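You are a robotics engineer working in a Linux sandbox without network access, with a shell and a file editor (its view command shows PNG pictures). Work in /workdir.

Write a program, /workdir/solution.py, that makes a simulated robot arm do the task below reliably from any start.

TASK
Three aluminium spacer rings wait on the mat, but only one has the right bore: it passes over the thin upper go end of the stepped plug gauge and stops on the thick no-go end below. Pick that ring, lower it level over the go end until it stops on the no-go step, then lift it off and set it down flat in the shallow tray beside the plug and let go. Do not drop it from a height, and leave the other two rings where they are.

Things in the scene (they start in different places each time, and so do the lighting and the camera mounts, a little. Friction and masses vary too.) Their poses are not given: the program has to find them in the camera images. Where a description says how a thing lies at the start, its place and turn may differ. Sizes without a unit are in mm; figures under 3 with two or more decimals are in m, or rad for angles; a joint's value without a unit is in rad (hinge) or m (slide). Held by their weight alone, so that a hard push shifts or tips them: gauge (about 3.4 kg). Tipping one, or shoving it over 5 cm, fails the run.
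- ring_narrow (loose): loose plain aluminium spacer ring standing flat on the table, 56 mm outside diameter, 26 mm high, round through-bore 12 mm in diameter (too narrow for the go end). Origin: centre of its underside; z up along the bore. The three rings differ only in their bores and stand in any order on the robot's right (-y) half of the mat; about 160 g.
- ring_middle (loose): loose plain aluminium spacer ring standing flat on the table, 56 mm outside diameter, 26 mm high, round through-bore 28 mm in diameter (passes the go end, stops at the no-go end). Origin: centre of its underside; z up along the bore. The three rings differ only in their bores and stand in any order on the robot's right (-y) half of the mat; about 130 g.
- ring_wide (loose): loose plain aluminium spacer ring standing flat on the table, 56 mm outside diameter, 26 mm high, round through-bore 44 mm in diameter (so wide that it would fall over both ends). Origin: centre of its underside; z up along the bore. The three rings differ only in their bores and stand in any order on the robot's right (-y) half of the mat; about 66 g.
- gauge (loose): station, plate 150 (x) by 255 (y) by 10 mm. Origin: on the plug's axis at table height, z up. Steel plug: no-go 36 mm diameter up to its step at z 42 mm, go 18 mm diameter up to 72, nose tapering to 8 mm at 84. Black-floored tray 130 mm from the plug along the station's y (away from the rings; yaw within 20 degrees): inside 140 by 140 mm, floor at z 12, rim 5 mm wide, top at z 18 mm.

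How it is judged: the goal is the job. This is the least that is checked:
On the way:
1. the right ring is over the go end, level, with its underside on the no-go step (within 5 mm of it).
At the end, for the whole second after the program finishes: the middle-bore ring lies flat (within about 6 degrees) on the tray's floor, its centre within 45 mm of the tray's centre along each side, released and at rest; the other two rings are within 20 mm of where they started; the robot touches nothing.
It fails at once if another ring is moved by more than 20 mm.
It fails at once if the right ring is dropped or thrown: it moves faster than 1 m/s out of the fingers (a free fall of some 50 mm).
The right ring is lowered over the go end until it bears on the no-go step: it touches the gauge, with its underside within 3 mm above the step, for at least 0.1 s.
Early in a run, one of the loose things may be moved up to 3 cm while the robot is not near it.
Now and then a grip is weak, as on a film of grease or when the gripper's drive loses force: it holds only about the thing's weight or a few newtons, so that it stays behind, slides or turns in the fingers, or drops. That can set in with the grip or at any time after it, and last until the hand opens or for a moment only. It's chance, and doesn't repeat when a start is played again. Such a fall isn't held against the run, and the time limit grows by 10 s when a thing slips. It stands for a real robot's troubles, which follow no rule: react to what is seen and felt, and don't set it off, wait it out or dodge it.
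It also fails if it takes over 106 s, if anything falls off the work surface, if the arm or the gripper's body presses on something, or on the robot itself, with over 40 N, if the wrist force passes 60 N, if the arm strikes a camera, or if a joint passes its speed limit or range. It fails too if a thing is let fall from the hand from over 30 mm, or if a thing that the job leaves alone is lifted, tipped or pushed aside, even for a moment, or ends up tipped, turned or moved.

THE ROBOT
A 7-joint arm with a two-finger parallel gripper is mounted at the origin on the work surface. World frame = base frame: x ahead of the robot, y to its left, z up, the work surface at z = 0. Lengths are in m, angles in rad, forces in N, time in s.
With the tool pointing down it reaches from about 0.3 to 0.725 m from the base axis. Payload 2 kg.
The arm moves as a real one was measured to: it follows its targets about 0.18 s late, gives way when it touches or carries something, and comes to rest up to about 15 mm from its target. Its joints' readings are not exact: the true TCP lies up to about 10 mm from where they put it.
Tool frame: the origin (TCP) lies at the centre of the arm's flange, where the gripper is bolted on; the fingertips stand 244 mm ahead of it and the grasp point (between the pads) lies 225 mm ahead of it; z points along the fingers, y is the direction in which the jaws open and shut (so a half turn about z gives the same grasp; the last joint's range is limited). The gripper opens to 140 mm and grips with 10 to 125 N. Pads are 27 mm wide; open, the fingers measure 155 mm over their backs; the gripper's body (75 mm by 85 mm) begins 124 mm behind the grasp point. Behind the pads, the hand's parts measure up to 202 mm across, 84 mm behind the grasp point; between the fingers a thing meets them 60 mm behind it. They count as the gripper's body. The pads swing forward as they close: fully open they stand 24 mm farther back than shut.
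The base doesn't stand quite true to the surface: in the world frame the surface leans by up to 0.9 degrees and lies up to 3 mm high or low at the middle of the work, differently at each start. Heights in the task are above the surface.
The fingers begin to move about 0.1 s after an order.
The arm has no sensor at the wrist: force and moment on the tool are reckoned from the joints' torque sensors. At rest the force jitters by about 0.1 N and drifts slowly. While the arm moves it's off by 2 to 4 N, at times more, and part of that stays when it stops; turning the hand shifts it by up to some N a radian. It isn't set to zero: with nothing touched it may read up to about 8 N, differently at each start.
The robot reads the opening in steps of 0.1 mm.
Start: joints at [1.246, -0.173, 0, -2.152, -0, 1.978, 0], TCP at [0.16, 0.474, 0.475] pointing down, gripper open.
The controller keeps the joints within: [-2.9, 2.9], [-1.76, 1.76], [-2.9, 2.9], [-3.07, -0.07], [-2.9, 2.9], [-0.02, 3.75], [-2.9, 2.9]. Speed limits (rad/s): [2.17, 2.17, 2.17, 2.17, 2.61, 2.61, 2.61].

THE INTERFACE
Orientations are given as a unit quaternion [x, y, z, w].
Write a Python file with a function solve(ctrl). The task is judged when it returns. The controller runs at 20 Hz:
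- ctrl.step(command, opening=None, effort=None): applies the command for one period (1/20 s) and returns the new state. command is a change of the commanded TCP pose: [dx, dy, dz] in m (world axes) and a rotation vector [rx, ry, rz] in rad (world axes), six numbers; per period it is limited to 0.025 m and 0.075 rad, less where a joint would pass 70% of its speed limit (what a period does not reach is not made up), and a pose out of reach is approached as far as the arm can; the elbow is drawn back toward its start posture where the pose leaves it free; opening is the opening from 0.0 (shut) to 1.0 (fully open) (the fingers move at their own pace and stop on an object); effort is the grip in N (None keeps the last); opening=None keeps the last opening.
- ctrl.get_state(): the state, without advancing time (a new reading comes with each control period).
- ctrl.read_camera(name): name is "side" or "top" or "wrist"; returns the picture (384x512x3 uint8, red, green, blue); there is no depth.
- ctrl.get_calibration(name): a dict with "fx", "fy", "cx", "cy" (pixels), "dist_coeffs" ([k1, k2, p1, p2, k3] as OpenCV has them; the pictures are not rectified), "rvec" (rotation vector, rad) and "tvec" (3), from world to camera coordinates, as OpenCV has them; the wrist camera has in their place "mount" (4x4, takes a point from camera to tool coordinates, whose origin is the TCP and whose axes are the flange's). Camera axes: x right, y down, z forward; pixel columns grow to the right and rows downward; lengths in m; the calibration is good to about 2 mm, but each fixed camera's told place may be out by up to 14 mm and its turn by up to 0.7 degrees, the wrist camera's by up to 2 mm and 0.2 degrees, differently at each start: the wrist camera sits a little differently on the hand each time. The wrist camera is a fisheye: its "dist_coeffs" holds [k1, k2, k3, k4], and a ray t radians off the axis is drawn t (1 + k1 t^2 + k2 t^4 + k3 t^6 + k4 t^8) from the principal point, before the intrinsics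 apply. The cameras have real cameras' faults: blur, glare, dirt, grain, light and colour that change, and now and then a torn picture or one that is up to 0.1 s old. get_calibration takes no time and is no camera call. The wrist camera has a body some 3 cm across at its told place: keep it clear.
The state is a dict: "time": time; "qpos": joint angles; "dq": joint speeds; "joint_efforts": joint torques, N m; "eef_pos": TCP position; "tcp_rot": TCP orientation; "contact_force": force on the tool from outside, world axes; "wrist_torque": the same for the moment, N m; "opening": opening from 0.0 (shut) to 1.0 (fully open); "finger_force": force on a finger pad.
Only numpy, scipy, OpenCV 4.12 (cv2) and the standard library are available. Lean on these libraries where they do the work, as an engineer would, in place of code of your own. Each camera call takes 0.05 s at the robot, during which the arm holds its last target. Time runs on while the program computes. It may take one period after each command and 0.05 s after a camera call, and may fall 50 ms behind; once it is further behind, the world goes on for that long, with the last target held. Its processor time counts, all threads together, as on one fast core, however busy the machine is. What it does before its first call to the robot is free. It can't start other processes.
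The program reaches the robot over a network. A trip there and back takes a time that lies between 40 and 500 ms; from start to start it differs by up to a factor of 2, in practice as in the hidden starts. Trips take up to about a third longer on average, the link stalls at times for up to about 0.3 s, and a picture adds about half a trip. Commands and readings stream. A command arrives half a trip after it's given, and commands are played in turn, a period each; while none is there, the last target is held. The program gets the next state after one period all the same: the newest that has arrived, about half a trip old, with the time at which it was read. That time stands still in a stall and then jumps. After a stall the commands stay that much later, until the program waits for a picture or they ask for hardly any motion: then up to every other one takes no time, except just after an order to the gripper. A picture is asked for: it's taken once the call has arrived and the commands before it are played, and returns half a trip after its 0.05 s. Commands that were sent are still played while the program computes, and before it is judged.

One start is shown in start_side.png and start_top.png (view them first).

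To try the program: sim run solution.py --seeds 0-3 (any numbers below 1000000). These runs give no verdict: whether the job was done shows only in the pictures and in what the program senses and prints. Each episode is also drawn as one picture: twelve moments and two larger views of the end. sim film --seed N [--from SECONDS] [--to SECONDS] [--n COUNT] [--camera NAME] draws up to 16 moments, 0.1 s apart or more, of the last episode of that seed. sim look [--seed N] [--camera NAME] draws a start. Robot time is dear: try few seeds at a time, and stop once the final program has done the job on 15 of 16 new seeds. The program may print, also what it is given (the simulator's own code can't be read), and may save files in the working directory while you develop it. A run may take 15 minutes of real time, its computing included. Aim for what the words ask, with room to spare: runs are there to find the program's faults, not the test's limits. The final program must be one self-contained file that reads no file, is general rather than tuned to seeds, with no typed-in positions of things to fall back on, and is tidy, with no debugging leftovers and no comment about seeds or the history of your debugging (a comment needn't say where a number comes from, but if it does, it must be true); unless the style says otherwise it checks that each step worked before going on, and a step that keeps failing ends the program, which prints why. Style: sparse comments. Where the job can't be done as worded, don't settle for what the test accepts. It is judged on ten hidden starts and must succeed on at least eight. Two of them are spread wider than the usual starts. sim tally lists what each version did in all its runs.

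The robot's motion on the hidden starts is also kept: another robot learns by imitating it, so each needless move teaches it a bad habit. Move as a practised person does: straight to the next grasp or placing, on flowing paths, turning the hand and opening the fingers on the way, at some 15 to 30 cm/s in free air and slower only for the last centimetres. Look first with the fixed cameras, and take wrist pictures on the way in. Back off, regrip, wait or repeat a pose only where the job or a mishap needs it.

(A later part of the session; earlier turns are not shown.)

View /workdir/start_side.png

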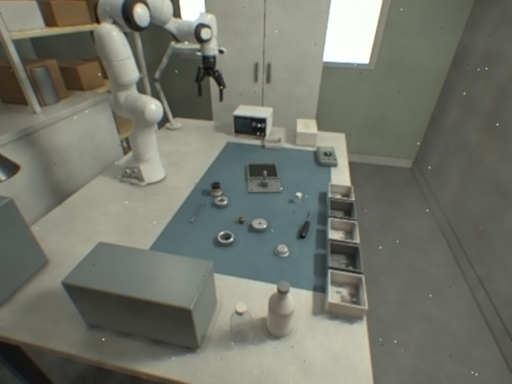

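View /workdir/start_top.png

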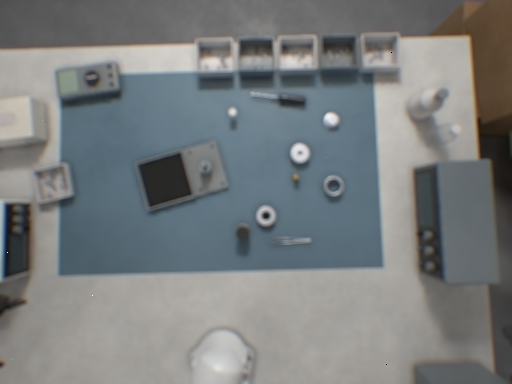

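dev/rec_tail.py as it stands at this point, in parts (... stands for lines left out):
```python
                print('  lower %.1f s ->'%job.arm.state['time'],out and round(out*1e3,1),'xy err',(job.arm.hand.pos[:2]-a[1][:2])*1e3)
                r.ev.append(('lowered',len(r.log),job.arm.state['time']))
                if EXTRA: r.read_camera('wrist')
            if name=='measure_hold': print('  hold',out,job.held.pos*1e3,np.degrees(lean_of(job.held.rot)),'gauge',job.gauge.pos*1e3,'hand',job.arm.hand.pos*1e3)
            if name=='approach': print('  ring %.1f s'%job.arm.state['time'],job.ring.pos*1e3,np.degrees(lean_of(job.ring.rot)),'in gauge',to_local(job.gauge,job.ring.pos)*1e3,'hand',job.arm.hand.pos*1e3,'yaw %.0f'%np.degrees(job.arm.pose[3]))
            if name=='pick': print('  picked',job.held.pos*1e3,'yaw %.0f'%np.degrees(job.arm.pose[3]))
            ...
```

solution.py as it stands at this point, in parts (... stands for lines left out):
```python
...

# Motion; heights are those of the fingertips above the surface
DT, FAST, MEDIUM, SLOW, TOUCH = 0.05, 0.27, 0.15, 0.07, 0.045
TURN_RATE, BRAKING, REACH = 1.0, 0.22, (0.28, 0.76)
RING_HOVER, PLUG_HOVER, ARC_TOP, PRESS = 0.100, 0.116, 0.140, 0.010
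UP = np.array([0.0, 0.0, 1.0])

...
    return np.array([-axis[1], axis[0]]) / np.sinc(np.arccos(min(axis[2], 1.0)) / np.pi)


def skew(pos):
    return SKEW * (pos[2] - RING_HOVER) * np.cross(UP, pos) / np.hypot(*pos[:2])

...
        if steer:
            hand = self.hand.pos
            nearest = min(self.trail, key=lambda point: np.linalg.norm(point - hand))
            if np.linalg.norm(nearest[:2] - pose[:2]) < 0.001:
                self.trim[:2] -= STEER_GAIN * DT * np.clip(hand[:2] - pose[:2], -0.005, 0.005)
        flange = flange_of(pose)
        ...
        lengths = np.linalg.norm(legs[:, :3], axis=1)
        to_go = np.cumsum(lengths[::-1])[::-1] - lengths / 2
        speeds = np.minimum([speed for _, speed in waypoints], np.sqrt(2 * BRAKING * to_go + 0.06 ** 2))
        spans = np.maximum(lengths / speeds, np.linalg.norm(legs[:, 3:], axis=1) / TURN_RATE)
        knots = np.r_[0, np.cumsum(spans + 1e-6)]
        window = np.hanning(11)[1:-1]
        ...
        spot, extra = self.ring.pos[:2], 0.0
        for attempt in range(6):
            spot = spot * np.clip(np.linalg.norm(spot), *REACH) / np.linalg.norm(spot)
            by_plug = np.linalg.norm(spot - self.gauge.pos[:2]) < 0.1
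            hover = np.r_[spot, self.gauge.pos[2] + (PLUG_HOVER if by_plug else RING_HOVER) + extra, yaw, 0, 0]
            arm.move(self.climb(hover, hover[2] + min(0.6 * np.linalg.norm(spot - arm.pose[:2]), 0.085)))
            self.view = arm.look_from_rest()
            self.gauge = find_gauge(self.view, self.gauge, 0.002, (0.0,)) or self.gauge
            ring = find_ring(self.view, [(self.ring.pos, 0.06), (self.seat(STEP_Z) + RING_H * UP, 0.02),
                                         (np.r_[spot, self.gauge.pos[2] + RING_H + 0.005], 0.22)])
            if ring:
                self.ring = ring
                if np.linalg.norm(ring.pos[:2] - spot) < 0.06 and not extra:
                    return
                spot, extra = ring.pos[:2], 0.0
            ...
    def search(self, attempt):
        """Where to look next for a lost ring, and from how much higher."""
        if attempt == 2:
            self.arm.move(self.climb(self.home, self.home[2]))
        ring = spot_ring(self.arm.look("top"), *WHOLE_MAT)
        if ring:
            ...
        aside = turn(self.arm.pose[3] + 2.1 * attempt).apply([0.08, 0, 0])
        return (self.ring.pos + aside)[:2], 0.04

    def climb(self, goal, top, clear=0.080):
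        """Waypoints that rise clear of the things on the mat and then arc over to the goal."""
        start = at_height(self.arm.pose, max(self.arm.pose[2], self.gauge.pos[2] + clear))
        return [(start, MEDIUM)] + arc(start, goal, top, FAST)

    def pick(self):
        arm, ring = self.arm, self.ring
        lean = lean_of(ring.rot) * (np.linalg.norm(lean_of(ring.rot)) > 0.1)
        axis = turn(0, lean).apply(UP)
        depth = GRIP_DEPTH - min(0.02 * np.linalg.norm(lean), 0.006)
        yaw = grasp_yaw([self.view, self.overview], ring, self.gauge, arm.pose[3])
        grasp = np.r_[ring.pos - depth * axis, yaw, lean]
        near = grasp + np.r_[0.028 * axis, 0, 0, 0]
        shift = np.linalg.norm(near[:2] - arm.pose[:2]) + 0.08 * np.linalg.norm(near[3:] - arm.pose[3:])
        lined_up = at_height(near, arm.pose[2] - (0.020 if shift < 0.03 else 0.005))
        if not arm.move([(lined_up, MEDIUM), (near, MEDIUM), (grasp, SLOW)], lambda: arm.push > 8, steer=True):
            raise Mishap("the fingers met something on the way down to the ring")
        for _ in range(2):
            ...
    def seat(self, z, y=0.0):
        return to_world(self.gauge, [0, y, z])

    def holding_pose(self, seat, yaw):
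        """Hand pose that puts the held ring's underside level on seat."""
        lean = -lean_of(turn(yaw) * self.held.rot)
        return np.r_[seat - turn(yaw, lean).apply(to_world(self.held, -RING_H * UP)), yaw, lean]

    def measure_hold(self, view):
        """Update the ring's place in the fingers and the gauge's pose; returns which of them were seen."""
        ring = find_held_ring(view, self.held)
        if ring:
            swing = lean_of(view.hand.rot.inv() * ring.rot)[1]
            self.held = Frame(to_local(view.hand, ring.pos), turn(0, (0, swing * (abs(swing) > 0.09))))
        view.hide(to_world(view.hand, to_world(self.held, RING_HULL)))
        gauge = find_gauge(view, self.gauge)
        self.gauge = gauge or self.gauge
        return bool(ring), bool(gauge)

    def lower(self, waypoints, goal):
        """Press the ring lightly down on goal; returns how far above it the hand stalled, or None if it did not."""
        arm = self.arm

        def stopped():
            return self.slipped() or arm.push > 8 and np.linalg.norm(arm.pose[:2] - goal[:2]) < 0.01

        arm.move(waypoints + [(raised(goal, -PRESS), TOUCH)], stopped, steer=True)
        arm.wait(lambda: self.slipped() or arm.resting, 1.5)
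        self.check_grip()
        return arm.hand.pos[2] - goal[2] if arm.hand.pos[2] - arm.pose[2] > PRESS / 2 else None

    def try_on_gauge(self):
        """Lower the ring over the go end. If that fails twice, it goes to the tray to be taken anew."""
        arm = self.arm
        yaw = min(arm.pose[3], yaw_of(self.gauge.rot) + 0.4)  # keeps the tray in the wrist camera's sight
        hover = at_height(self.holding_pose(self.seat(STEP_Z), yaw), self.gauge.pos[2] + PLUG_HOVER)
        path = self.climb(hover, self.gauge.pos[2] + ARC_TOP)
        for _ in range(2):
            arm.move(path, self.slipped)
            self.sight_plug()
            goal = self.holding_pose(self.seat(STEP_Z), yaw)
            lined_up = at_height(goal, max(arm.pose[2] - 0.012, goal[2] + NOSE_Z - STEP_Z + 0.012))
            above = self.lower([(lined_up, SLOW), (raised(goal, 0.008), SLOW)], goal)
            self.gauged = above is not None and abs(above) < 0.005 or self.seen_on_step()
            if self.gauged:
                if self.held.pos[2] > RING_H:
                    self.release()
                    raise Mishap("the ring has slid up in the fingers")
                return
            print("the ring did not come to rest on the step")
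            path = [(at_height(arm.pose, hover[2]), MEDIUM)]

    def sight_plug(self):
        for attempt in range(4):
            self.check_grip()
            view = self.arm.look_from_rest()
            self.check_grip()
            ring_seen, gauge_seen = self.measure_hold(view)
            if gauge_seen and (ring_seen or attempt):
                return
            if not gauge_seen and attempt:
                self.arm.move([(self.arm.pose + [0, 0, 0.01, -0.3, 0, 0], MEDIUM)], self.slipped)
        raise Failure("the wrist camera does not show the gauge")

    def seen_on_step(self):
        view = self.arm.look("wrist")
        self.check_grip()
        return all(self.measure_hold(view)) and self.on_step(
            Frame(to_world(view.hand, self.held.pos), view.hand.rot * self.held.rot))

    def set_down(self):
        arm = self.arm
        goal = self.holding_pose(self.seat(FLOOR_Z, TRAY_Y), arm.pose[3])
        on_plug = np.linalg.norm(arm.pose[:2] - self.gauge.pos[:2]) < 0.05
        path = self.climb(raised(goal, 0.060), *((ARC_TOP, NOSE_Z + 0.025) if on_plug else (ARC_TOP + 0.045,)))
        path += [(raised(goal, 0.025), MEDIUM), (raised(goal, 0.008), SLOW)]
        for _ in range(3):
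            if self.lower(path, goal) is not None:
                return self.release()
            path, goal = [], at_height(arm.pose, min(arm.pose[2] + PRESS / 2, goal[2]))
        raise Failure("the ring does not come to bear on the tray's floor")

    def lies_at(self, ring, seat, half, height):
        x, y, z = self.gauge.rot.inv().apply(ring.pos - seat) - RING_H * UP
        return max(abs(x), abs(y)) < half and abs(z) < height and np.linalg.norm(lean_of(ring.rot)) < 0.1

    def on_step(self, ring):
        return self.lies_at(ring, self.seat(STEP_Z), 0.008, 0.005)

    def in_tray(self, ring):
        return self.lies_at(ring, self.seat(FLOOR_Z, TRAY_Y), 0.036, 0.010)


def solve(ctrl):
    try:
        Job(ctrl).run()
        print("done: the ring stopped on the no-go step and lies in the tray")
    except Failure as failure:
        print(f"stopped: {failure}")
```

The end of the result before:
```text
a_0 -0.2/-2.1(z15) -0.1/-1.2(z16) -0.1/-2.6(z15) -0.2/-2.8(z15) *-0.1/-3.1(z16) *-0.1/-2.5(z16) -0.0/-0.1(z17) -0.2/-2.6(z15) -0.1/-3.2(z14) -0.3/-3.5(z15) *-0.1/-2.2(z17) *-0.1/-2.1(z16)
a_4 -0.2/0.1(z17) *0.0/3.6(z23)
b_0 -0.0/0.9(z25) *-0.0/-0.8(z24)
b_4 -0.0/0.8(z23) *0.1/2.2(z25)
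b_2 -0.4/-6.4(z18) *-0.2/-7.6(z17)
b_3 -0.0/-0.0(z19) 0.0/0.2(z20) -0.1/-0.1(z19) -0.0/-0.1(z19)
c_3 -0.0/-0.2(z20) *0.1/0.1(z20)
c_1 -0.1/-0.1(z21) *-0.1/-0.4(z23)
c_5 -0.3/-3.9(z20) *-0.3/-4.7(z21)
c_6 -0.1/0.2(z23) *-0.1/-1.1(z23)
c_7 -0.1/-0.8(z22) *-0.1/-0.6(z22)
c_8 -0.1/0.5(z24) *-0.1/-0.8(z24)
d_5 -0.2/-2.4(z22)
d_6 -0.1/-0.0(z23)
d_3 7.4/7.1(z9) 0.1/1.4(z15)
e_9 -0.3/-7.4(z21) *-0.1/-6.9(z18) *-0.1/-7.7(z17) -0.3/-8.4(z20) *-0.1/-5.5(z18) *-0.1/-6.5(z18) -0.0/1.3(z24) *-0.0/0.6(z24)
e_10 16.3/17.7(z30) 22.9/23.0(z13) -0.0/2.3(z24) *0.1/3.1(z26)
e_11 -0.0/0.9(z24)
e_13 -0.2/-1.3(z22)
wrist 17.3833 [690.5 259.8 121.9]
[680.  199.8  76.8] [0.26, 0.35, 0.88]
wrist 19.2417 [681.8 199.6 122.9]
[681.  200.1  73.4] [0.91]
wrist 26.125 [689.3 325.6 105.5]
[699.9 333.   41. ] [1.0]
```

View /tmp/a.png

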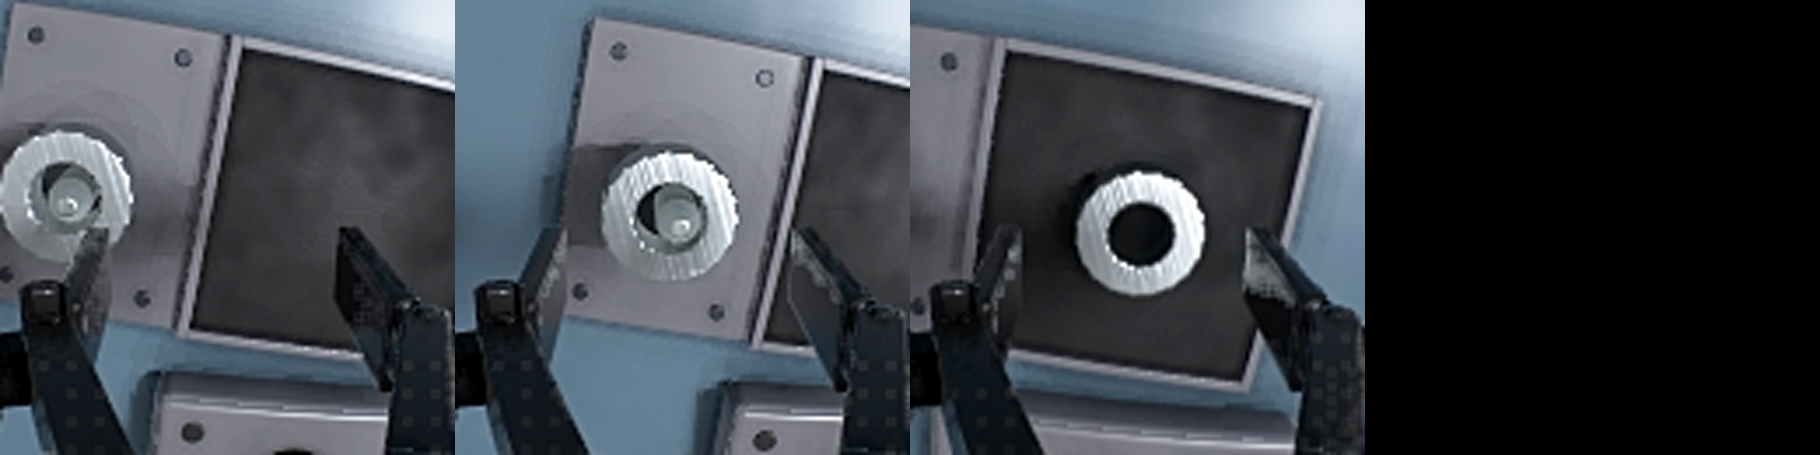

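```bash
cd /workdir; python3 - <<'E'
s=open('solution.py').read()
def rep(a,b):
    global s
    assert s.count(a)==1,(s.count(a),a); s=s.replace(a,b)
a=s.index("    def holding_pose"); b=s.index("def solve(ctrl)")
s=s[:a]+'''    def holding_pose(self, seat, yaw):
        """Hand pose that puts the middle of the held ring's underside on seat."""
        return np.r_[seat - turn(yaw).apply(to_world(self.held, -RING_H * UP)), yaw, 0, 0]

    def measure_hold(self, view):
        """Update the ring's place in the fingers and the gauge's pose; returns them, or None where not seen."""
        ring = find_held_ring(view, self.held)
        if ring:
            self.held = Frame(to_local(view.hand, ring.pos), view.hand.rot.inv() * ring.rot)
        view.hide(to_world(view.hand, to_world(self.held, RING_HULL)))
        gauge = find_gauge(view, self.gauge)
        self.gauge = gauge or self.gauge
        return ring, gauge

    def sight_plug(self):
        for attempt in range(4):
            self.check_grip()
            view = self.arm.look_from_rest()
            self.check_grip()
            ring, gauge = self.measure_hold(view)
            if gauge and (ring or attempt):
                return
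            if attempt:
                self.arm.move([(self.arm.pose + [0, 0, 0.01, -0.3, 0, 0], MEDIUM)], self.slipped)
        raise Failure("the wrist camera does not show the gauge")

    def lower(self, waypoints, goal):
        """Press the ring lightly down on goal; returns how far above it the hand stalled, or None if it did not."""
        arm = self.arm

        def stopped():
            return self.slipped() or (arm.push > PUSH_LIMIT and distance(arm.pose, goal) < 0.01)

        arm.move(waypoints + [(raised(goal, -PRESS), TOUCH)], stopped, steer=True)
        arm.wait(lambda: self.slipped() or arm.resting, 1.5)
        self.check_grip()
        return arm.hand.pos[2] - goal[2] if arm.hand.pos[2] - arm.pose[2] > PRESS / 2 else None

    def try_on_gauge(self):
        """Lower the ring over the go end. If that cannot be done with this grip, it stays ungauged."""
        arm = self.arm
        yaw = min(arm.pose[3], yaw_of(self.gauge.rot) + 0.4)  # keeps the tray in the wrist camera's sight
        hover = at_height(self.holding_pose(self.seat(STEP_Z), yaw), self.gauge.pos[2] + PLUG_HOVER)
        path = self.climb(hover, ARC_TOP)
        for _ in range(2):
            arm.move(path, self.slipped)
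            self.sight_plug()
            if slant(self.held.rot) > 0.17:
                print("the ring has swung in the fingers; taking it anew from the tray")
                return
            goal = self.holding_pose(self.seat(STEP_Z), arm.pose[3])
            lined_up = at_height(goal, max(arm.pose[2] - 0.012, goal[2] + NOSE_Z - STEP_Z + 0.012))
            above = self.lower([(lined_up, SLOW), (raised(goal, 0.008), SLOW)], goal)
            self.gauged = above is not None and -0.005 < above < 0.0035
            if not self.gauged:
                self.inspect_seating(above is not None)
            if self.gauged:
                return
            print("the ring did not come to rest on the step")
            path = [(at_height(arm.pose, hover[2]), MEDIUM)]

    def inspect_seating(self, stalled):
        """Look at a ring that did not stop where expected. If it has shifted, leave it on the plug to regrip."""
        view = self.arm.look("wrist")
        self.check_grip()
        ring, gauge = self.measure_hold(view)
        if not (ring and gauge):
            return
        self.gauged = self.on_step(ring)
        slid_up = self.gauged and self.held.pos[2] > RING_H + 0.002
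        askew = not self.gauged and stalled and self.lies_at(ring, self.seat(STEP_Z), 0.008, 0.015, 0.4)
        if slid_up or askew:
            self.release()
            raise Mishap("the ring has shifted in the fingers")

    def set_down(self):
        arm = self.arm
        seat = self.seat(FLOOR_Z, TRAY_Y)
        radius = np.hypot(*seat[:2])
        seat[:2] *= 1 - np.clip(radius - (REACH[1] - 0.02), 0, 0.022) / radius
        goal = self.holding_pose(seat, arm.pose[3])
        if distance(arm.pose, self.gauge.pos) < 0.05:
            path = self.climb(raised(goal, 0.060), ARC_TOP, NOSE_Z + 0.025)
        else:
            path = self.climb(raised(goal, 0.060), HIGH_ARC_TOP)
        path += [(raised(goal, 0.025), MEDIUM), (raised(goal, 0.008), SLOW)]
        for _ in range(3):
            if self.lower(path, goal) is not None:
                self.release()
                return
            path, goal = [], at_height(arm.pose, min(arm.pose[2] + PRESS / 2, goal[2]))
        raise Failure("the ring does not come to bear on the tray's floor")

    def lies_at(self, ring, seat, half, height, tilt=0.1):
        x, y, z = self.gauge.rot.inv().apply(ring.pos - seat) - RING_H * UP
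        return max(abs(x), abs(y)) < half and abs(z) < height and slant(ring.rot) < tilt

    def on_step(self, ring):
        return self.lies_at(ring, self.seat(STEP_Z), 0.008, 0.004)

    def in_tray(self, ring):
        return self.lies_at(ring, self.seat(FLOOR_Z, TRAY_Y), 0.038, 0.008)


'''+s[b:]
rep('''def skew(pos):''','''def slant(rot):
    return np.linalg.norm(lean_of(rot))


def distance(a, b):
    """Distance in plan."""
    return np.linalg.norm(a[:2] - b[:2])


def skew(pos):''')
rep("RING_HOVER, PLUG_HOVER, ARC_TOP, PRESS = 0.100, 0.116, 0.140, 0.010","CLEAR, RING_HOVER, PLUG_HOVER, ARC_TOP, HIGH_ARC_TOP = 0.080, 0.100, 0.116, 0.140, 0.185\nPRESS, PUSH_LIMIT = 0.010, 8.0")
rep("lambda: arm.push > 8, steer","lambda: arm.push > PUSH_LIMIT, steer")
rep("clear=0.080","clear=CLEAR")
rep("        return [(start, MEDIUM)] + arc(start, goal, top, FAST)","        return [(start, MEDIUM)] + arc(start, goal, self.gauge.pos[2] + top, FAST)")
rep('''            by_plug = np.linalg.norm(spot - self.gauge.pos[:2]) < 0.1
            hover = np.r_[spot, self.gauge.pos[2] + (PLUG_HOVER if by_plug else RING_HOVER) + extra, yaw, 0, 0]
            arm.move(self.climb(hover, hover[2] + min(0.6 * np.linalg.norm(spot - arm.pose[:2]), 0.085)))
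''','''            height = extra + (PLUG_HOVER if distance(spot, self.gauge.pos) < 0.1 else RING_HOVER)
            hover = np.r_[spot, self.gauge.pos[2] + height, yaw, 0, 0]
            arm.move(self.climb(hover, min(height + 0.6 * distance(spot, arm.pose), HIGH_ARC_TOP)))
''')
rep("np.linalg.norm(ring.pos[:2] - spot) < 0.06","distance(ring.pos, spot) < 0.06")
rep("self.climb(self.home, self.home[2])","self.climb(self.home, HIGH_ARC_TOP)")
rep("(np.linalg.norm(lean_of(ring.rot)) > 0.1)","(slant(ring.rot) > 0.1)")
rep("shift = np.linalg.norm(near[:2] - arm.pose[:2]) +","shift = distance(near, arm.pose) +")
rep("np.linalg.norm(nearest[:2] - pose[:2]) < 0.001","distance(nearest, pose) < 0.001")
rep("np.linalg.norm(legs[:, 3:], axis=1) / TURN_RATE)","np.linalg.norm(legs[:, 3:] / TURN_RATES, axis=1))")
rep("TURN_RATE, BRAKING, REACH = 1.0, 0.22, (0.28, 0.76)","TURN_RATES, BRAKING, REACH = (1.0, 0.3, 0.3), 0.22, (0.28, 0.76)")
open('solution.py','w').write(s)
E
sed -i "s/print('  hold',out,/print('  hold',[bool(o) for o in out],/" dev/rec_tail.py; cat solution.py; awk 'length>120{print FILENAME": "FNR": "length}' solution.py
```

```text
"""Try the middle-bore ring on the stepped plug gauge, then set it down in the tray."""
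from collections import deque, namedtuple

import cv2
import numpy as np
from scipy.optimize import least_squares
from scipy.spatial.transform import Rotation

cv2.setNumThreads(1)

# Parts
RING_R, RING_H, BORE_R, WRONG_BORE_R = 0.028, 0.026, 0.014, (0.006, 0.022)
PLATE_Z, FLOOR_Z, RIM_Z, STEP_Z, NOSE_Z = 0.010, 0.012, 0.018, 0.042, 0.084
PLATE_HALF, PLATE_Y0, PLATE_Y1, NO_GO_R = 0.075, -0.050, 0.205, 0.018
TRAY_Y, TRAY_HALF = 0.130, 0.070

# Regions that the fixed cameras search, as centre and half size
RING_SIDE, GAUGE_SIDE, WHOLE_MAT = ((0.55, -0.20), (0.30, 0.36)), ((0.54, 0.28), (0.36, 0.40)), ((0.55, 0), (0.30, 0.55))
TIME_LIMIT = 106.0

# Hand
STROKE, TIP = 0.140, 0.241
GAP_OPEN, GAP_HELD, GAP_SHUT = 0.075, 0.054, 0.040
GRIP_FORCE, GRIP_DEPTH = 30.0, 0.020
FLIP = Rotation.from_euler("x", np.pi)

# Motion; heights are those of the fingertips above the surface
DT, FAST, MEDIUM, SLOW, TOUCH = 0.05, 0.27, 0.15, 0.07, 0.045
TURN_RATES, BRAKING, REACH = (1.0, 0.3, 0.3), 0.22, (0.28, 0.76)
CLEAR, RING_HOVER, PLUG_HOVER, ARC_TOP, HIGH_ARC_TOP = 0.080, 0.100, 0.116, 0.140, 0.185
PRESS, PUSH_LIMIT = 0.010, 8.0
UP = np.array([0.0, 0.0, 1.0])

# Arm model for the friction feed-forward; links are (a, d, sin alpha)
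LINKS = ((0, 0.333, 0), (0, 0, -1), (0, 0.316, 1), (0.0825, 0, 1), (-0.0825, 0.384, -1), (0, 0, 1), (0.088, 0.107, 1))
TOOL_STIFFNESS = np.diag([410.0, 410, 410, 14, 14, 14])
JOINT_STIFFNESS = np.diag([40.0, 30, 50, 25, 35, 25, 10])
JOINT_FRICTION = np.array([0.62, 1.16, 0.2, 1.26, 1.05, 0.4, 0.43])
FRICTION_BIAS = np.array([0.1, -0.5, 0.0, -0.23, 0.0, 0.0, -0.11])
ELBOW_RETURN, SLIDE_IN, STEER_GAIN, STICTION = 0.045, 0.004, 0.7, 0.006
SKEW = 0.035  # sideways travel of the hand per unit of height that the joint readings do not show

Frame = namedtuple("Frame", "pos rot")
# Edge points with normals that leave the part's face; signed if that face is always the brighter side in red
Outline = namedtuple("Outline", "points normals signed")


class Mishap(Exception):
    """A step went wrong, and the job can go on from a new grasp."""


class Failure(Exception):
    """The job cannot be finished."""


def to_world(frame, points):
    return frame.pos + frame.rot.apply(points)


def to_local(frame, points):
    return frame.rot.inv().apply(points - frame.pos)


def turn(yaw, lean=(0.0, 0.0)):
    return Rotation.from_rotvec([*lean, 0.0]) * Rotation.from_rotvec([0.0, 0.0, yaw])


def yaw_of(rot):
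    return rot.as_euler("ZYX")[0]


def lean_of(rot):
    """Level rotation vector that takes the vertical to rot's z axis."""
    axis = rot.apply(UP)
    return np.array([-axis[1], axis[0]]) / np.sinc(np.arccos(min(axis[2], 1.0)) / np.pi)


def slant(rot):
    return np.linalg.norm(lean_of(rot))


def distance(a, b):
    """Distance in plan."""
    return np.linalg.norm(a[:2] - b[:2])


def skew(pos):
    return SKEW * (pos[2] - RING_HOVER) * np.cross(UP, pos) / np.hypot(*pos[:2])


def hand_frame(state):
    """Frame between the fingertips, with z back toward the flange."""
    rot = Rotation.from_quat(state["tcp_rot"]) * FLIP
    tip = state["eef_pos"] - TIP * rot.apply(UP)
    return Frame(tip + skew(tip), rot)


# ---------------------------------------------------------------- vision

class View:
    """A picture and the pose of the camera that took it."""

    def __init__(self, image, calib, state):
        self.image = image
        self.smooth = cv2.GaussianBlur(np.float32(image), (0, 0), 0.7)
        self.K = np.array([[calib["fx"], 0, calib["cx"]], [0, calib["fy"], calib["cy"]], [0, 0, 1]])
        self.dist = np.asarray(calib["dist_coeffs"], float)
        self.hand = hand_frame(state)
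        self.free = np.ones(image.shape[:2], np.uint8)
        if "mount" in calib:
            mount, tool = np.asarray(calib["mount"]), Rotation.from_quat(state["tcp_rot"])
            self.lens = cv2.fisheye
            self.R = (tool.as_matrix() @ mount[:3, :3]).T
            self.eye = to_world(self.hand, TIP * UP) + tool.apply(mount[:3, 3])
            self.hide_hand(state["opening"] * STROKE / 2)
        else:
            self.lens = cv2
            self.R = Rotation.from_rotvec(calib["rvec"]).as_matrix()
            self.eye = -self.R.T @ np.asarray(calib["tvec"])

    def project(self, points):
        local = ((points - self.eye) @ self.R.T).reshape(-1, 1, 3)
        return self.lens.projectPoints(local, np.zeros(3), np.zeros(3), self.K, self.dist)[0].reshape(-1, 2)

    def hide(self, points):
        cv2.fillConvexPoly(self.free, cv2.convexHull(np.round(self.project(points)).astype(np.int32)), 0)

    def hide_hand(self, half_gap):
        """Mask pads, links and body, each given by two sections (half depth, inner y, outer y, z)."""
        g = half_gap
        parts = (((0.015, g - 0.001, g + 0.009, -0.002), (0.015, g - 0.001, g + 0.011, 0.066)),
                 ((0.014, g - 0.002, g + 0.032, 0.060), (0.015, g - 0.002, g + 0.034, 0.075)),
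                 ((0.015, g - 0.006, g + 0.034, 0.075), (0.015, 0.006, 0.075, 0.150)),
                 ((0.000, 0.000, 0.090, 0.138), (0.040, 0.000, 0.090, 0.200)))
        for side in (-1, 1):
            for part in parts:
                self.hide(to_world(self.hand, [(x, side * y, z) for depth, y0, y1, z in part
                                               for x in (-depth, depth) for y in (y0, y1)]))

    def plan(self, centre, half, res):
        """Resample onto the level plane through centre: rows run along x, columns along y."""
        n = np.round(np.broadcast_to(half, 2) / res).astype(int)
        corner = centre[:2] - n * res
        focal = (self.eye[2] - centre[2]) / res
        row, col = (self.eye[:2] - corner) / res
        maps = self.lens.initUndistortRectifyMap(
            self.K, self.dist, np.array([[0, 1, 0], [1, 0, 0], [0, 0, -1]]) @ self.R.T,
            np.array([[focal, 0, col], [0, focal, row], [0, 0, 1]]), (2 * n[1] + 1, 2 * n[0] + 1), cv2.CV_32FC1)
        picture = cv2.remap(self.image, *maps, cv2.INTER_LINEAR, borderMode=cv2.BORDER_REPLICATE)
        return picture.astype(np.float32), cv2.remap(self.free, *maps, cv2.INTER_NEAREST), corner


def grid(n, res):
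    return np.moveaxis(np.mgrid[-n:n + 1, -n:n + 1], 0, -1) * res


def peak(scores):
    index = np.unravel_index(scores.argmax(), scores.shape)
    return scores[index], np.array(index)


def circle(radius, count, sense=1, z=0.0):
    angle = np.linspace(0, 2 * np.pi, count, endpoint=False)
    out = np.c_[np.cos(angle), np.sin(angle), np.zeros(count)]
    return radius * out + z * UP, sense * out


def border(corners, z, sense=1):
    """Points along a counter-clockwise polyline, with their outward normals."""
    points, normals = [], []
    for a, b in zip(np.array(corners), np.array(corners[1:])):
        length = np.linalg.norm(b - a)
        for u in np.arange(0.008, length - 0.005, 0.006) / length:
            points.append([*(a + u * (b - a)), z])
            normals.append([(b - a)[1] / length, (a - b)[0] / length, 0])
    return np.array(points), sense * np.array(normals)


def gauge_outline():
    w, h, rim_y = PLATE_HALF, TRAY_HALF, TRAY_Y - PLATE_HALF
    tray = [(-h, TRAY_Y - h), (h, TRAY_Y - h), (h, TRAY_Y + h), (-h, TRAY_Y + h), (-h, TRAY_Y - h)]
    return outline(border(tray, RIM_Z, -1),
                   border([(-w, rim_y), (-w, PLATE_Y0), (w, PLATE_Y0), (w, rim_y)], PLATE_Z),
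                   border([(w, rim_y), (w, PLATE_Y1), (-w, PLATE_Y1), (-w, rim_y)], RIM_Z), signed=True)


def outline(*edges, signed):
    return Outline(*(np.vstack(column) for column in zip(*edges)), signed)


# A ring's frame is on its top face
RING_OUTLINE = outline(circle(RING_R, 48), circle(BORE_R, 32, -1), signed=False)
RING_HULL = np.vstack([circle(RING_R + 0.003, 24, z=z)[0] for z in (0.0, -RING_H)])
GAUGE_OUTLINE = gauge_outline()


def spot_ring(view, centre, half):
    """Coarse pose of the middle-bore ring in the top picture, or None."""
    res, n = 0.002, 19
    plan, _, corner = view.plan(np.array([*centre, RING_H]), half, res)
    red = cv2.GaussianBlur(plan[..., 0], (0, 0), 1.0)
    r = np.linalg.norm(grid(n, res), axis=2)
    scores = []
    for bore in (BORE_R, *WRONG_BORE_R):
        face = np.clip(np.minimum(RING_R - r, r - bore) / res + 0.4, 0, 1).astype(np.float32)
        scores.append(cv2.matchTemplate(red, cv2.GaussianBlur(face, (0, 0), 2.0), cv2.TM_CCOEFF_NORMED))
    rivals = cv2.dilate(np.maximum(scores[1], scores[2]), np.ones((7, 7), np.uint8))
    score, index = peak(scores[0] * (scores[0] > rivals))
    return Frame(np.r_[corner + (index + n) * res, RING_H], turn(0)) if score > 0.65 else None


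def spot_gauge(view, centre, half):
    """Coarse pose of the gauge from its black tray in the top picture, or None."""
    res, n = 0.004, 24
    plan, _, corner = view.plan(np.array([*centre, FLOOR_Z]), half, res)
    grey, yaws, scores = plan.mean(2), np.radians(np.arange(-36, 37, 3)), []
    for yaw in yaws:
        rim = abs(grid(n, res) @ turn(yaw).as_matrix()[:2, :2]).max(2) > TRAY_HALF - 0.001
        scores.append(cv2.matchTemplate(grey, cv2.GaussianBlur(rim.astype(np.float32), (0, 0), 1.0),
                                        cv2.TM_CCOEFF_NORMED))
    score, index = peak(np.array(scores))
    rot = turn(yaws[index[0]])
    return Frame(np.r_[corner + (index[1:] + n) * res, 0] - rot.apply([0, TRAY_Y, 0]), rot) if score > 0.7 else None


def slopes(picture):
    """Gradient of each colour as a complex number: along the rows plus i times along the columns."""
    rows, cols = np.gradient(cv2.GaussianBlur(picture, (0, 0), 0.8), axis=(0, 1))
    return rows + 1j * cols


def match_outline(view, shape, centre, half, res, yaws=(0.0,), count=1):
    """Level poses near centre at which the outline best agrees with the picture's gradients."""
    n = int(np.linalg.norm(shape.points, axis=1).max() / res) + 2
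    plan, free, corner = view.plan(centre + shape.points[:, 2].mean() * UP, half + n * res, res)
    field = -slopes(plan[..., 0]) if shape.signed else np.sum(slopes(plan) ** 2, 2)
    field *= free / (abs(field) + (2 if shape.signed else 8) * np.median(abs(field)) + 0.5)
    field = np.float32(np.dstack([field.real, field.imag]))
    scores = []
    for yaw in yaws:
        normals = (turn(yaw).apply(shape.normals) @ [1, 1j, 0]) ** (1 if shape.signed else 2)
        cells = np.round(turn(yaw).apply(shape.points)[:, :2] / res).astype(int) + n
        stencil = np.zeros((2 * n + 1, 2 * n + 1, 2), np.float32)
        np.add.at(stencil, tuple(cells.T), np.c_[normals.real, normals.imag])
        scores.append(cv2.matchTemplate(field, stencil, cv2.TM_CCORR))
    scores = np.array(scores)
    for _ in range(count):
        _, (k, row, col) = peak(scores)
        yield Frame(np.r_[corner + np.add((row, col), n) * res, centre[2]], turn(yaws[k]))
        scores[:, max(row - 1, 0):row + 2, max(col - 1, 0):col + 2] = -np.inf


def fit_outline(view, shape, guess, slack, reaches):
    """Refine a pose on the picture's edges. Returns it, with the points in sight and those that fit.

    slack is the expected error along and about the guess's axes; reaches are search widths in pixels.
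    """
    points = shape.points
    slack, x = np.r_[slack, 0.4], np.zeros(7)  # the last unknown is the bloom of bright faces, in pixels

    def frame(x):
        return Frame(to_world(guess, x[:3]), guess.rot * Rotation.from_rotvec(x[3:6]))

    def pixels(x, local):
        return view.project(to_world(frame(x), local))

    def colours(where):
        return cv2.remap(view.smooth, np.float32(where), None, cv2.INTER_CUBIC)

    def misses(x):
        return np.sum((pixels(x, points) - found) * out, 1) + x[6]

    def cost(x):
        m = misses(x)[good] / max(0.4, reach / 5)
        return np.r_[np.sign(m) * np.sqrt(np.log1p(m * m)), x / slack]

    for reach in reaches:
        at = pixels(x, points)
        along = pixels(x, points + 1e-3 * np.cross(UP, shape.normals)) - at
        along /= np.linalg.norm(along, axis=1, keepdims=True)
        out = along[:, ::-1] * [-1, 1]
        steps = np.arange(-reach - 0.5, reach + 0.6, 0.25)
        probes = at[:, None] + steps[:, None] * out[:, None]
        left, middle, right = (colours(probes + k * along[:, None]) for k in (-1, 0, 1))
        profile = (left + middle + right) / 3
        fall = profile[:, :-4] - profile[:, 4:]
        fall = fall[..., 0] if shape.signed else np.linalg.norm(fall, axis=2)
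        best = fall.argmax(1)
        found = at + steps[best + 2, None] * out
        sideways = abs(left - right)[np.arange(len(best)), best + 2].mean(1)
        seen = cv2.remap(view.free, np.float32(probes), None, cv2.INTER_NEAREST).all(1)
        good = seen & (fall.max(1) > np.maximum(1.5, 1.3 * sideways)) & (best > 0) & (best < fall.shape[1] - 1)
        x = least_squares(cost, x, x_scale=slack, max_nfev=8, ftol=1e-3).x
    return frame(x), seen, good & (abs(misses(x)) < 0.7)


def fit_ring(view, guess, slack, reaches):
    """The shares of fitting points on the outer circle and on the bore, and the ring's pose."""
    ring, seen, fits = fit_outline(view, RING_OUTLINE, guess, slack, reaches)
    outer = np.linalg.norm(RING_OUTLINE.points, axis=1) > (RING_R + BORE_R) / 2
    return [fits[part].sum() / max(seen[part].sum(), part.sum() / 2) for part in (outer, ~outer)], ring


def plain_share(view, ring):
    """Share of the spokes across the ring's face that cross no edge, as they would on a wider bore."""
    spokes = [view.project(to_world(ring, circle(r, 32)[0])) for r in np.linspace(BORE_R + 0.004, RING_R - 0.004, 4)]
    grey = cv2.remap(view.smooth, np.float32(spokes), None, cv2.INTER_LINEAR).mean(2)
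    return np.mean(np.ptp(grey, axis=0) < 0.2 * grey.mean(0) + 4)


def best_fit(fits, enough, least):
    """From (share, pose) pairs, the first pose that is good enough, else the best above least, else None."""
    best = None
    for share, pose in fits:
        if share > enough:
            return pose
        if share > least:
            least, best = share, pose
    return best


def find_ring(view, places):
    """Pose of the middle-bore ring in a wrist picture, or None; places are (centre, half width) to search."""
    def fits():
        for lean, reaches in ((0.01, (2.5, 1.5)), (0.25, (4, 2.5, 1.5))):
            for centre, half in places:
                for guess in match_outline(view, RING_OUTLINE, centre, half, 0.002, count=2 + int(half / 0.1)):
                    shares, ring = fit_ring(view, guess, [0.01, 0.01, 0.01, lean, lean, 0.001], reaches)
                    yield min(*shares, plain_share(view, ring) + 0.1), ring
    return best_fit(fits(), 0.85, 0.73)


def find_held_ring(view, held):
    """Pose of the ring between the fingers, where it can only have slid or swung, or None."""
    def fits():
        expected = Frame(to_world(view.hand, held.pos), view.hand.rot * held.rot)
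        yield fit_ring(view, expected, [0.003, 0.002, 0.003, 0.005, 0.01, 0.001], (2, 1.5))
< truncated lines 338-502 >
...nalg.solve(stiffness, JOINT_FRICTION * self.sliding + FRICTION_BIAS)

    def step(self, pose, steer=False):
        """Send one period's command; steer trims away the sideways error on vertical stretches."""
        self.trail.append(pose[:3])
        if steer:
            hand = self.hand.pos
            nearest = min(self.trail, key=lambda point: np.linalg.norm(point - hand))
            if distance(nearest, pose) < 0.001:
                self.trim[:2] -= STEER_GAIN * DT * np.clip(hand[:2] - pose[:2], -0.005, 0.005)
        flange = flange_of(pose)
        lead = self.friction_lead(twist(flange_of(self.pose), flange))
        command = twist(self.sent, Frame(flange.pos + self.trim + lead[:3], Rotation.from_rotvec(lead[3:]) * flange.rot))
        for part, limit in ((command[:3], 0.022), (command[3:], 0.07)):
            part *= limit / max(np.linalg.norm(part), limit)
        self.sent = Frame(self.sent.pos + command[:3], Rotation.from_rotvec(command[3:]) * self.sent.rot)
        self.pose = pose
        self.state = self.ctrl.step(command, opening=self.gap_order / STROKE, effort=GRIP_FORCE)
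        self.states.append(self.state)

    def move(self, waypoints, until=None, steer=False):
        """Flow through (pose, speed) waypoints. Brakes and returns False as soon as until() holds."""
        poses = np.array([self.pose] + [pose for pose, _ in waypoints])
        legs = np.diff(poses, axis=0)
        lengths = np.linalg.norm(legs[:, :3], axis=1)
        to_go = np.cumsum(lengths[::-1])[::-1] - lengths / 2
        speeds = np.minimum([speed for _, speed in waypoints], np.sqrt(2 * BRAKING * to_go + 0.06 ** 2))
        spans = np.maximum(lengths / speeds, np.linalg.norm(legs[:, 3:] / TURN_RATES, axis=1))
        knots = np.r_[0, np.cumsum(spans + 1e-6)]
        window = np.hanning(11)[1:-1]
        times = np.arange(2 - len(window), np.ceil(knots[-1] / DT) + len(window)) * DT
        path = np.transpose([np.convolve(np.interp(times, knots, column), window / window.sum(), "valid")
                             for column in poses.T])
        for pose in path:
            stride = pose - self.pose
            self.step(pose, steer)
            if until and until():
                for share in (0.7, 0.4, 0.15):
                    self.step(self.pose + share * stride)
                return False
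        return True

    def wait(self, until, seconds):
        for _ in range(round(seconds / DT)):
            if until():
                return True
            self.step(self.pose)
        return until()

    def look(self, name):
        image = self.ctrl.read_camera(name)
        self.state = self.ctrl.get_state()
        return View(image, self.calib[name], self.state)

    def look_from_rest(self):
        """Wrist picture in free air; the plan goes on from where the hand really is."""
        for _ in range(3):
            self.step(self.pose)
        view = self.look("wrist")
        error = self.hand.pos - self.pose[:3]
        # Small radial and vertical errors pass once the arm descends; sideways ones mostly stay
        sideways = np.cross(UP, self.pose[:3]) / np.hypot(*self.pose[:2])
        error -= np.clip(error - 0.6 * (error @ sideways) * sideways, -STICTION, STICTION)
        self.trim -= error
        self.pose = self.pose + np.r_[error, 0, 0, 0]
        self.force_zero = self.state["contact_force"][2]
        self.trail.clear()
        return view


# ---------------------------------------------------------------- the job

class Job:
    def __init__(self, ctrl):
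        self.arm = Arm(ctrl)
        self.home = self.arm.pose
        self.ring = self.gauge = self.held = self.view = self.overview = None
        self.gauged = False

    def run(self):
        self.survey()
        self.come_to_ring()
        for _ in range(8):
            try:
                self.pick()
                if not self.gauged:
                    self.try_on_gauge()
                self.set_down()
            except Mishap as mishap:
                print(f"{mishap}; taking it anew")
            self.approach(self.arm.pose[3])
            self.gauged = self.gauged or self.on_step(self.ring)
            if self.gauged and self.in_tray(self.ring):
                return
            if self.arm.state["time"] > TIME_LIMIT - 10:
                break
        raise Failure("the ring has not reached the " + ("tray" if self.gauged else "step") + " in repeated tries")

    def survey(self):
        """Find ring and gauge with the fixed cameras."""
        for name in ("top", "top", "side", "top", "side"):
            view = self.arm.look(name)
            self.overview = self.overview or view
            self.ring = self.ring or spot_ring(view, *RING_SIDE)
            self.gauge = self.gauge or spot_gauge(view, *GAUGE_SIDE)
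            if self.ring and self.gauge:
                return
        raise Failure("the fixed cameras do not show the " + ("gauge" if self.ring else "middle-bore ring"))

    def come_to_ring(self):
        """Make the first approach and bring the overview into line with what the wrist camera sees."""
        ring, gauge = self.ring, self.gauge
        self.overview.hide(to_world(ring, circle(RING_R + 0.007, 24)[0]))
        self.approach(grasp_yaw([self.overview], ring, gauge, 0.0))
        shift = misplacement(self.overview, self.view, self.ring)
        if shift is None:
            shift = (self.ring.pos - ring.pos) * [1, 1, 0]
        self.overview.eye += shift
        if self.gauge is gauge:
            self.gauge = Frame(gauge.pos + shift, gauge.rot)

    def approach(self, yaw):
        """Come to hover over the ring with open fingers and measure it with the wrist camera."""
        arm = self.arm
        arm.gap_order = GAP_OPEN
        spot, extra = self.ring.pos[:2], 0.0
        for attempt in range(6):
            spot = spot * np.clip(np.linalg.norm(spot), *REACH) / np.linalg.norm(spot)
            height = extra + (PLUG_HOVER if distance(spot, self.gauge.pos) < 0.1 else RING_HOVER)
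            hover = np.r_[spot, self.gauge.pos[2] + height, yaw, 0, 0]
            arm.move(self.climb(hover, min(height + 0.6 * distance(spot, arm.pose), HIGH_ARC_TOP)))
            self.view = arm.look_from_rest()
            self.gauge = find_gauge(self.view, self.gauge, 0.002, (0.0,)) or self.gauge
            ring = find_ring(self.view, [(self.ring.pos, 0.06), (self.seat(STEP_Z) + RING_H * UP, 0.02),
                                         (np.r_[spot, self.gauge.pos[2] + RING_H + 0.005], 0.22)])
            if ring:
                self.ring = ring
                if distance(ring.pos, spot) < 0.06 and not extra:
                    return
                spot, extra = ring.pos[:2], 0.0
            else:
                spot, extra = self.search(attempt)
        raise Failure("the wrist camera does not show the ring lying flat within reach")

    def search(self, attempt):
        """Where to look next for a lost ring, and from how much higher."""
        if attempt == 2:
            self.arm.move(self.climb(self.home, HIGH_ARC_TOP))
        ring = spot_ring(self.arm.look("top"), *WHOLE_MAT)
        if ring:
            self.ring = ring
            return ring.pos[:2], 0.0
        aside = turn(self.arm.pose[3] + 2.1 * attempt).apply([0.08, 0, 0])
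        return (self.ring.pos + aside)[:2], 0.04

    def climb(self, goal, top, clear=CLEAR):
        """Waypoints that rise clear of the things on the mat and then arc over to the goal."""
        start = at_height(self.arm.pose, max(self.arm.pose[2], self.gauge.pos[2] + clear))
        return [(start, MEDIUM)] + arc(start, goal, self.gauge.pos[2] + top, FAST)

    def pick(self):
        arm, ring = self.arm, self.ring
        lean = lean_of(ring.rot) * (slant(ring.rot) > 0.1)
        axis = turn(0, lean).apply(UP)
        depth = GRIP_DEPTH - min(0.02 * np.linalg.norm(lean), 0.006)
        yaw = grasp_yaw([self.view, self.overview], ring, self.gauge, arm.pose[3])
        grasp = np.r_[ring.pos - depth * axis, yaw, lean]
        near = grasp + np.r_[0.028 * axis, 0, 0, 0]
        shift = distance(near, arm.pose) + 0.08 * np.linalg.norm(near[3:] - arm.pose[3:])
        lined_up = at_height(near, arm.pose[2] - (0.020 if shift < 0.03 else 0.005))
        if not arm.move([(lined_up, MEDIUM), (near, MEDIUM), (grasp, SLOW)], lambda: arm.push > PUSH_LIMIT, steer=True):
            raise Mishap("the fingers met something on the way down to the ring")
        for _ in range(2):
            arm.step(arm.pose, steer=True)
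        arm.gap_order = GAP_SHUT
        if not arm.wait(lambda: arm.state["finger_force"] > GRIP_FORCE / 2 and abs(arm.gap - GAP_HELD) < 0.004, 1.3):
            self.let_go(arm.pose)
            raise Mishap("the fingers did not close firmly on the ring")
        self.held = Frame(to_local(arm.hand, ring.pos) * [1, 0, 1], turn(0))

    def let_go(self, pose):
        """Open the fingers while easing to pose."""
        self.arm.gap_order = GAP_OPEN
        self.arm.move([(pose, SLOW)])
        if not self.arm.wait(lambda: self.arm.gap > GAP_OPEN - 0.010, 2.0):
            raise Failure("the fingers do not open")

    def release(self):
        self.ring = Frame(to_world(self.arm.hand, self.held.pos), turn(0))
        self.let_go(at_height(self.arm.pose, self.arm.hand.pos[2] - 0.001))

    def slipped(self):
        return self.arm.gap < GAP_HELD - 0.006

    def check_grip(self):
        if self.slipped():
            holding = [s for s in self.arm.states if s["opening"] * STROKE > GAP_HELD - 0.003] or [self.arm.state]
            self.ring = Frame(np.r_[hand_frame(holding[-1]).pos[:2], self.gauge.pos[2] + RING_H], turn(0))
            raise Mishap("the ring slipped out of the fingers")

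    def seat(self, z, y=0.0):
        return to_world(self.gauge, [0, y, z])

    def holding_pose(self, seat, yaw):
        """Hand pose that puts the middle of the held ring's underside on seat."""
        return np.r_[seat - turn(yaw).apply(to_world(self.held, -RING_H * UP)), yaw, 0, 0]

    def measure_hold(self, view):
        """Update the ring's place in the fingers and the gauge's pose; returns them, or None where not seen."""
        ring = find_held_ring(view, self.held)
        if ring:
            self.held = Frame(to_local(view.hand, ring.pos), view.hand.rot.inv() * ring.rot)
        view.hide(to_world(view.hand, to_world(self.held, RING_HULL)))
        gauge = find_gauge(view, self.gauge)
        self.gauge = gauge or self.gauge
        return ring, gauge

    def sight_plug(self):
        for attempt in range(4):
            self.check_grip()
            view = self.arm.look_from_rest()
            self.check_grip()
            ring, gauge = self.measure_hold(view)
            if gauge and (ring or attempt):
                return
            if attempt:
                self.arm.move([(self.arm.pose + [0, 0, 0.01, -0.3, 0, 0], MEDIUM)], self.slipped)
        raise Failure("the wrist camera does not show the gauge")

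    def lower(self, waypoints, goal):
        """Press the ring lightly down on goal; returns how far above it the hand stalled, or None if it did not."""
        arm = self.arm

        def stopped():
            return self.slipped() or (arm.push > PUSH_LIMIT and distance(arm.pose, goal) < 0.01)

        arm.move(waypoints + [(raised(goal, -PRESS), TOUCH)], stopped, steer=True)
        arm.wait(lambda: self.slipped() or arm.resting, 1.5)
        self.check_grip()
        return arm.hand.pos[2] - goal[2] if arm.hand.pos[2] - arm.pose[2] > PRESS / 2 else None

    def try_on_gauge(self):
        """Lower the ring over the go end. If that cannot be done with this grip, it stays ungauged."""
        arm = self.arm
        yaw = min(arm.pose[3], yaw_of(self.gauge.rot) + 0.4)  # keeps the tray in the wrist camera's sight
        hover = at_height(self.holding_pose(self.seat(STEP_Z), yaw), self.gauge.pos[2] + PLUG_HOVER)
        path = self.climb(hover, ARC_TOP)
        for _ in range(2):
            arm.move(path, self.slipped)
            self.sight_plug()
            if slant(self.held.rot) > 0.17:
                print("the ring has swung in the fingers; taking it anew from the tray")
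                return
            goal = self.holding_pose(self.seat(STEP_Z), arm.pose[3])
            lined_up = at_height(goal, max(arm.pose[2] - 0.012, goal[2] + NOSE_Z - STEP_Z + 0.012))
            above = self.lower([(lined_up, SLOW), (raised(goal, 0.008), SLOW)], goal)
            self.gauged = above is not None and -0.005 < above < 0.0035
            if not self.gauged:
                self.inspect_seating(above is not None)
            if self.gauged:
                return
            print("the ring did not come to rest on the step")
            path = [(at_height(arm.pose, hover[2]), MEDIUM)]

    def inspect_seating(self, stalled):
        """Look at a ring that did not stop where expected. If it has shifted, leave it on the plug to regrip."""
        view = self.arm.look("wrist")
        self.check_grip()
        ring, gauge = self.measure_hold(view)
        if not (ring and gauge):
            return
        self.gauged = self.on_step(ring)
        slid_up = self.gauged and self.held.pos[2] > RING_H + 0.002
        askew = not self.gauged and stalled and self.lies_at(ring, self.seat(STEP_Z), 0.008, 0.015, 0.4)
        if slid_up or askew:
            self.release()
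            raise Mishap("the ring has shifted in the fingers")

    def set_down(self):
        arm = self.arm
        seat = self.seat(FLOOR_Z, TRAY_Y)
        radius = np.hypot(*seat[:2])
        seat[:2] *= 1 - np.clip(radius - (REACH[1] - 0.02), 0, 0.022) / radius
        goal = self.holding_pose(seat, arm.pose[3])
        if distance(arm.pose, self.gauge.pos) < 0.05:
            path = self.climb(raised(goal, 0.060), ARC_TOP, NOSE_Z + 0.025)
        else:
            path = self.climb(raised(goal, 0.060), HIGH_ARC_TOP)
        path += [(raised(goal, 0.025), MEDIUM), (raised(goal, 0.008), SLOW)]
        for _ in range(3):
            if self.lower(path, goal) is not None:
                self.release()
                return
            path, goal = [], at_height(arm.pose, min(arm.pose[2] + PRESS / 2, goal[2]))
        raise Failure("the ring does not come to bear on the tray's floor")

    def lies_at(self, ring, seat, half, height, tilt=0.1):
        x, y, z = self.gauge.rot.inv().apply(ring.pos - seat) - RING_H * UP
        return max(abs(x), abs(y)) < half and abs(z) < height and slant(ring.rot) < tilt

    def on_step(self, ring):
        return self.lies_at(ring, self.seat(STEP_Z), 0.008, 0.004)

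    def in_tray(self, ring):
        return self.lies_at(ring, self.seat(FLOOR_Z, TRAY_Y), 0.038, 0.008)


def solve(ctrl):
    try:
        Job(ctrl).run()
        print("done: the ring stopped on the no-go step and lies in the tray")
    except Failure as failure:
        print(f"stopped: {failure}")
solution.py: 18: 121
solution.py: 514: 121
```

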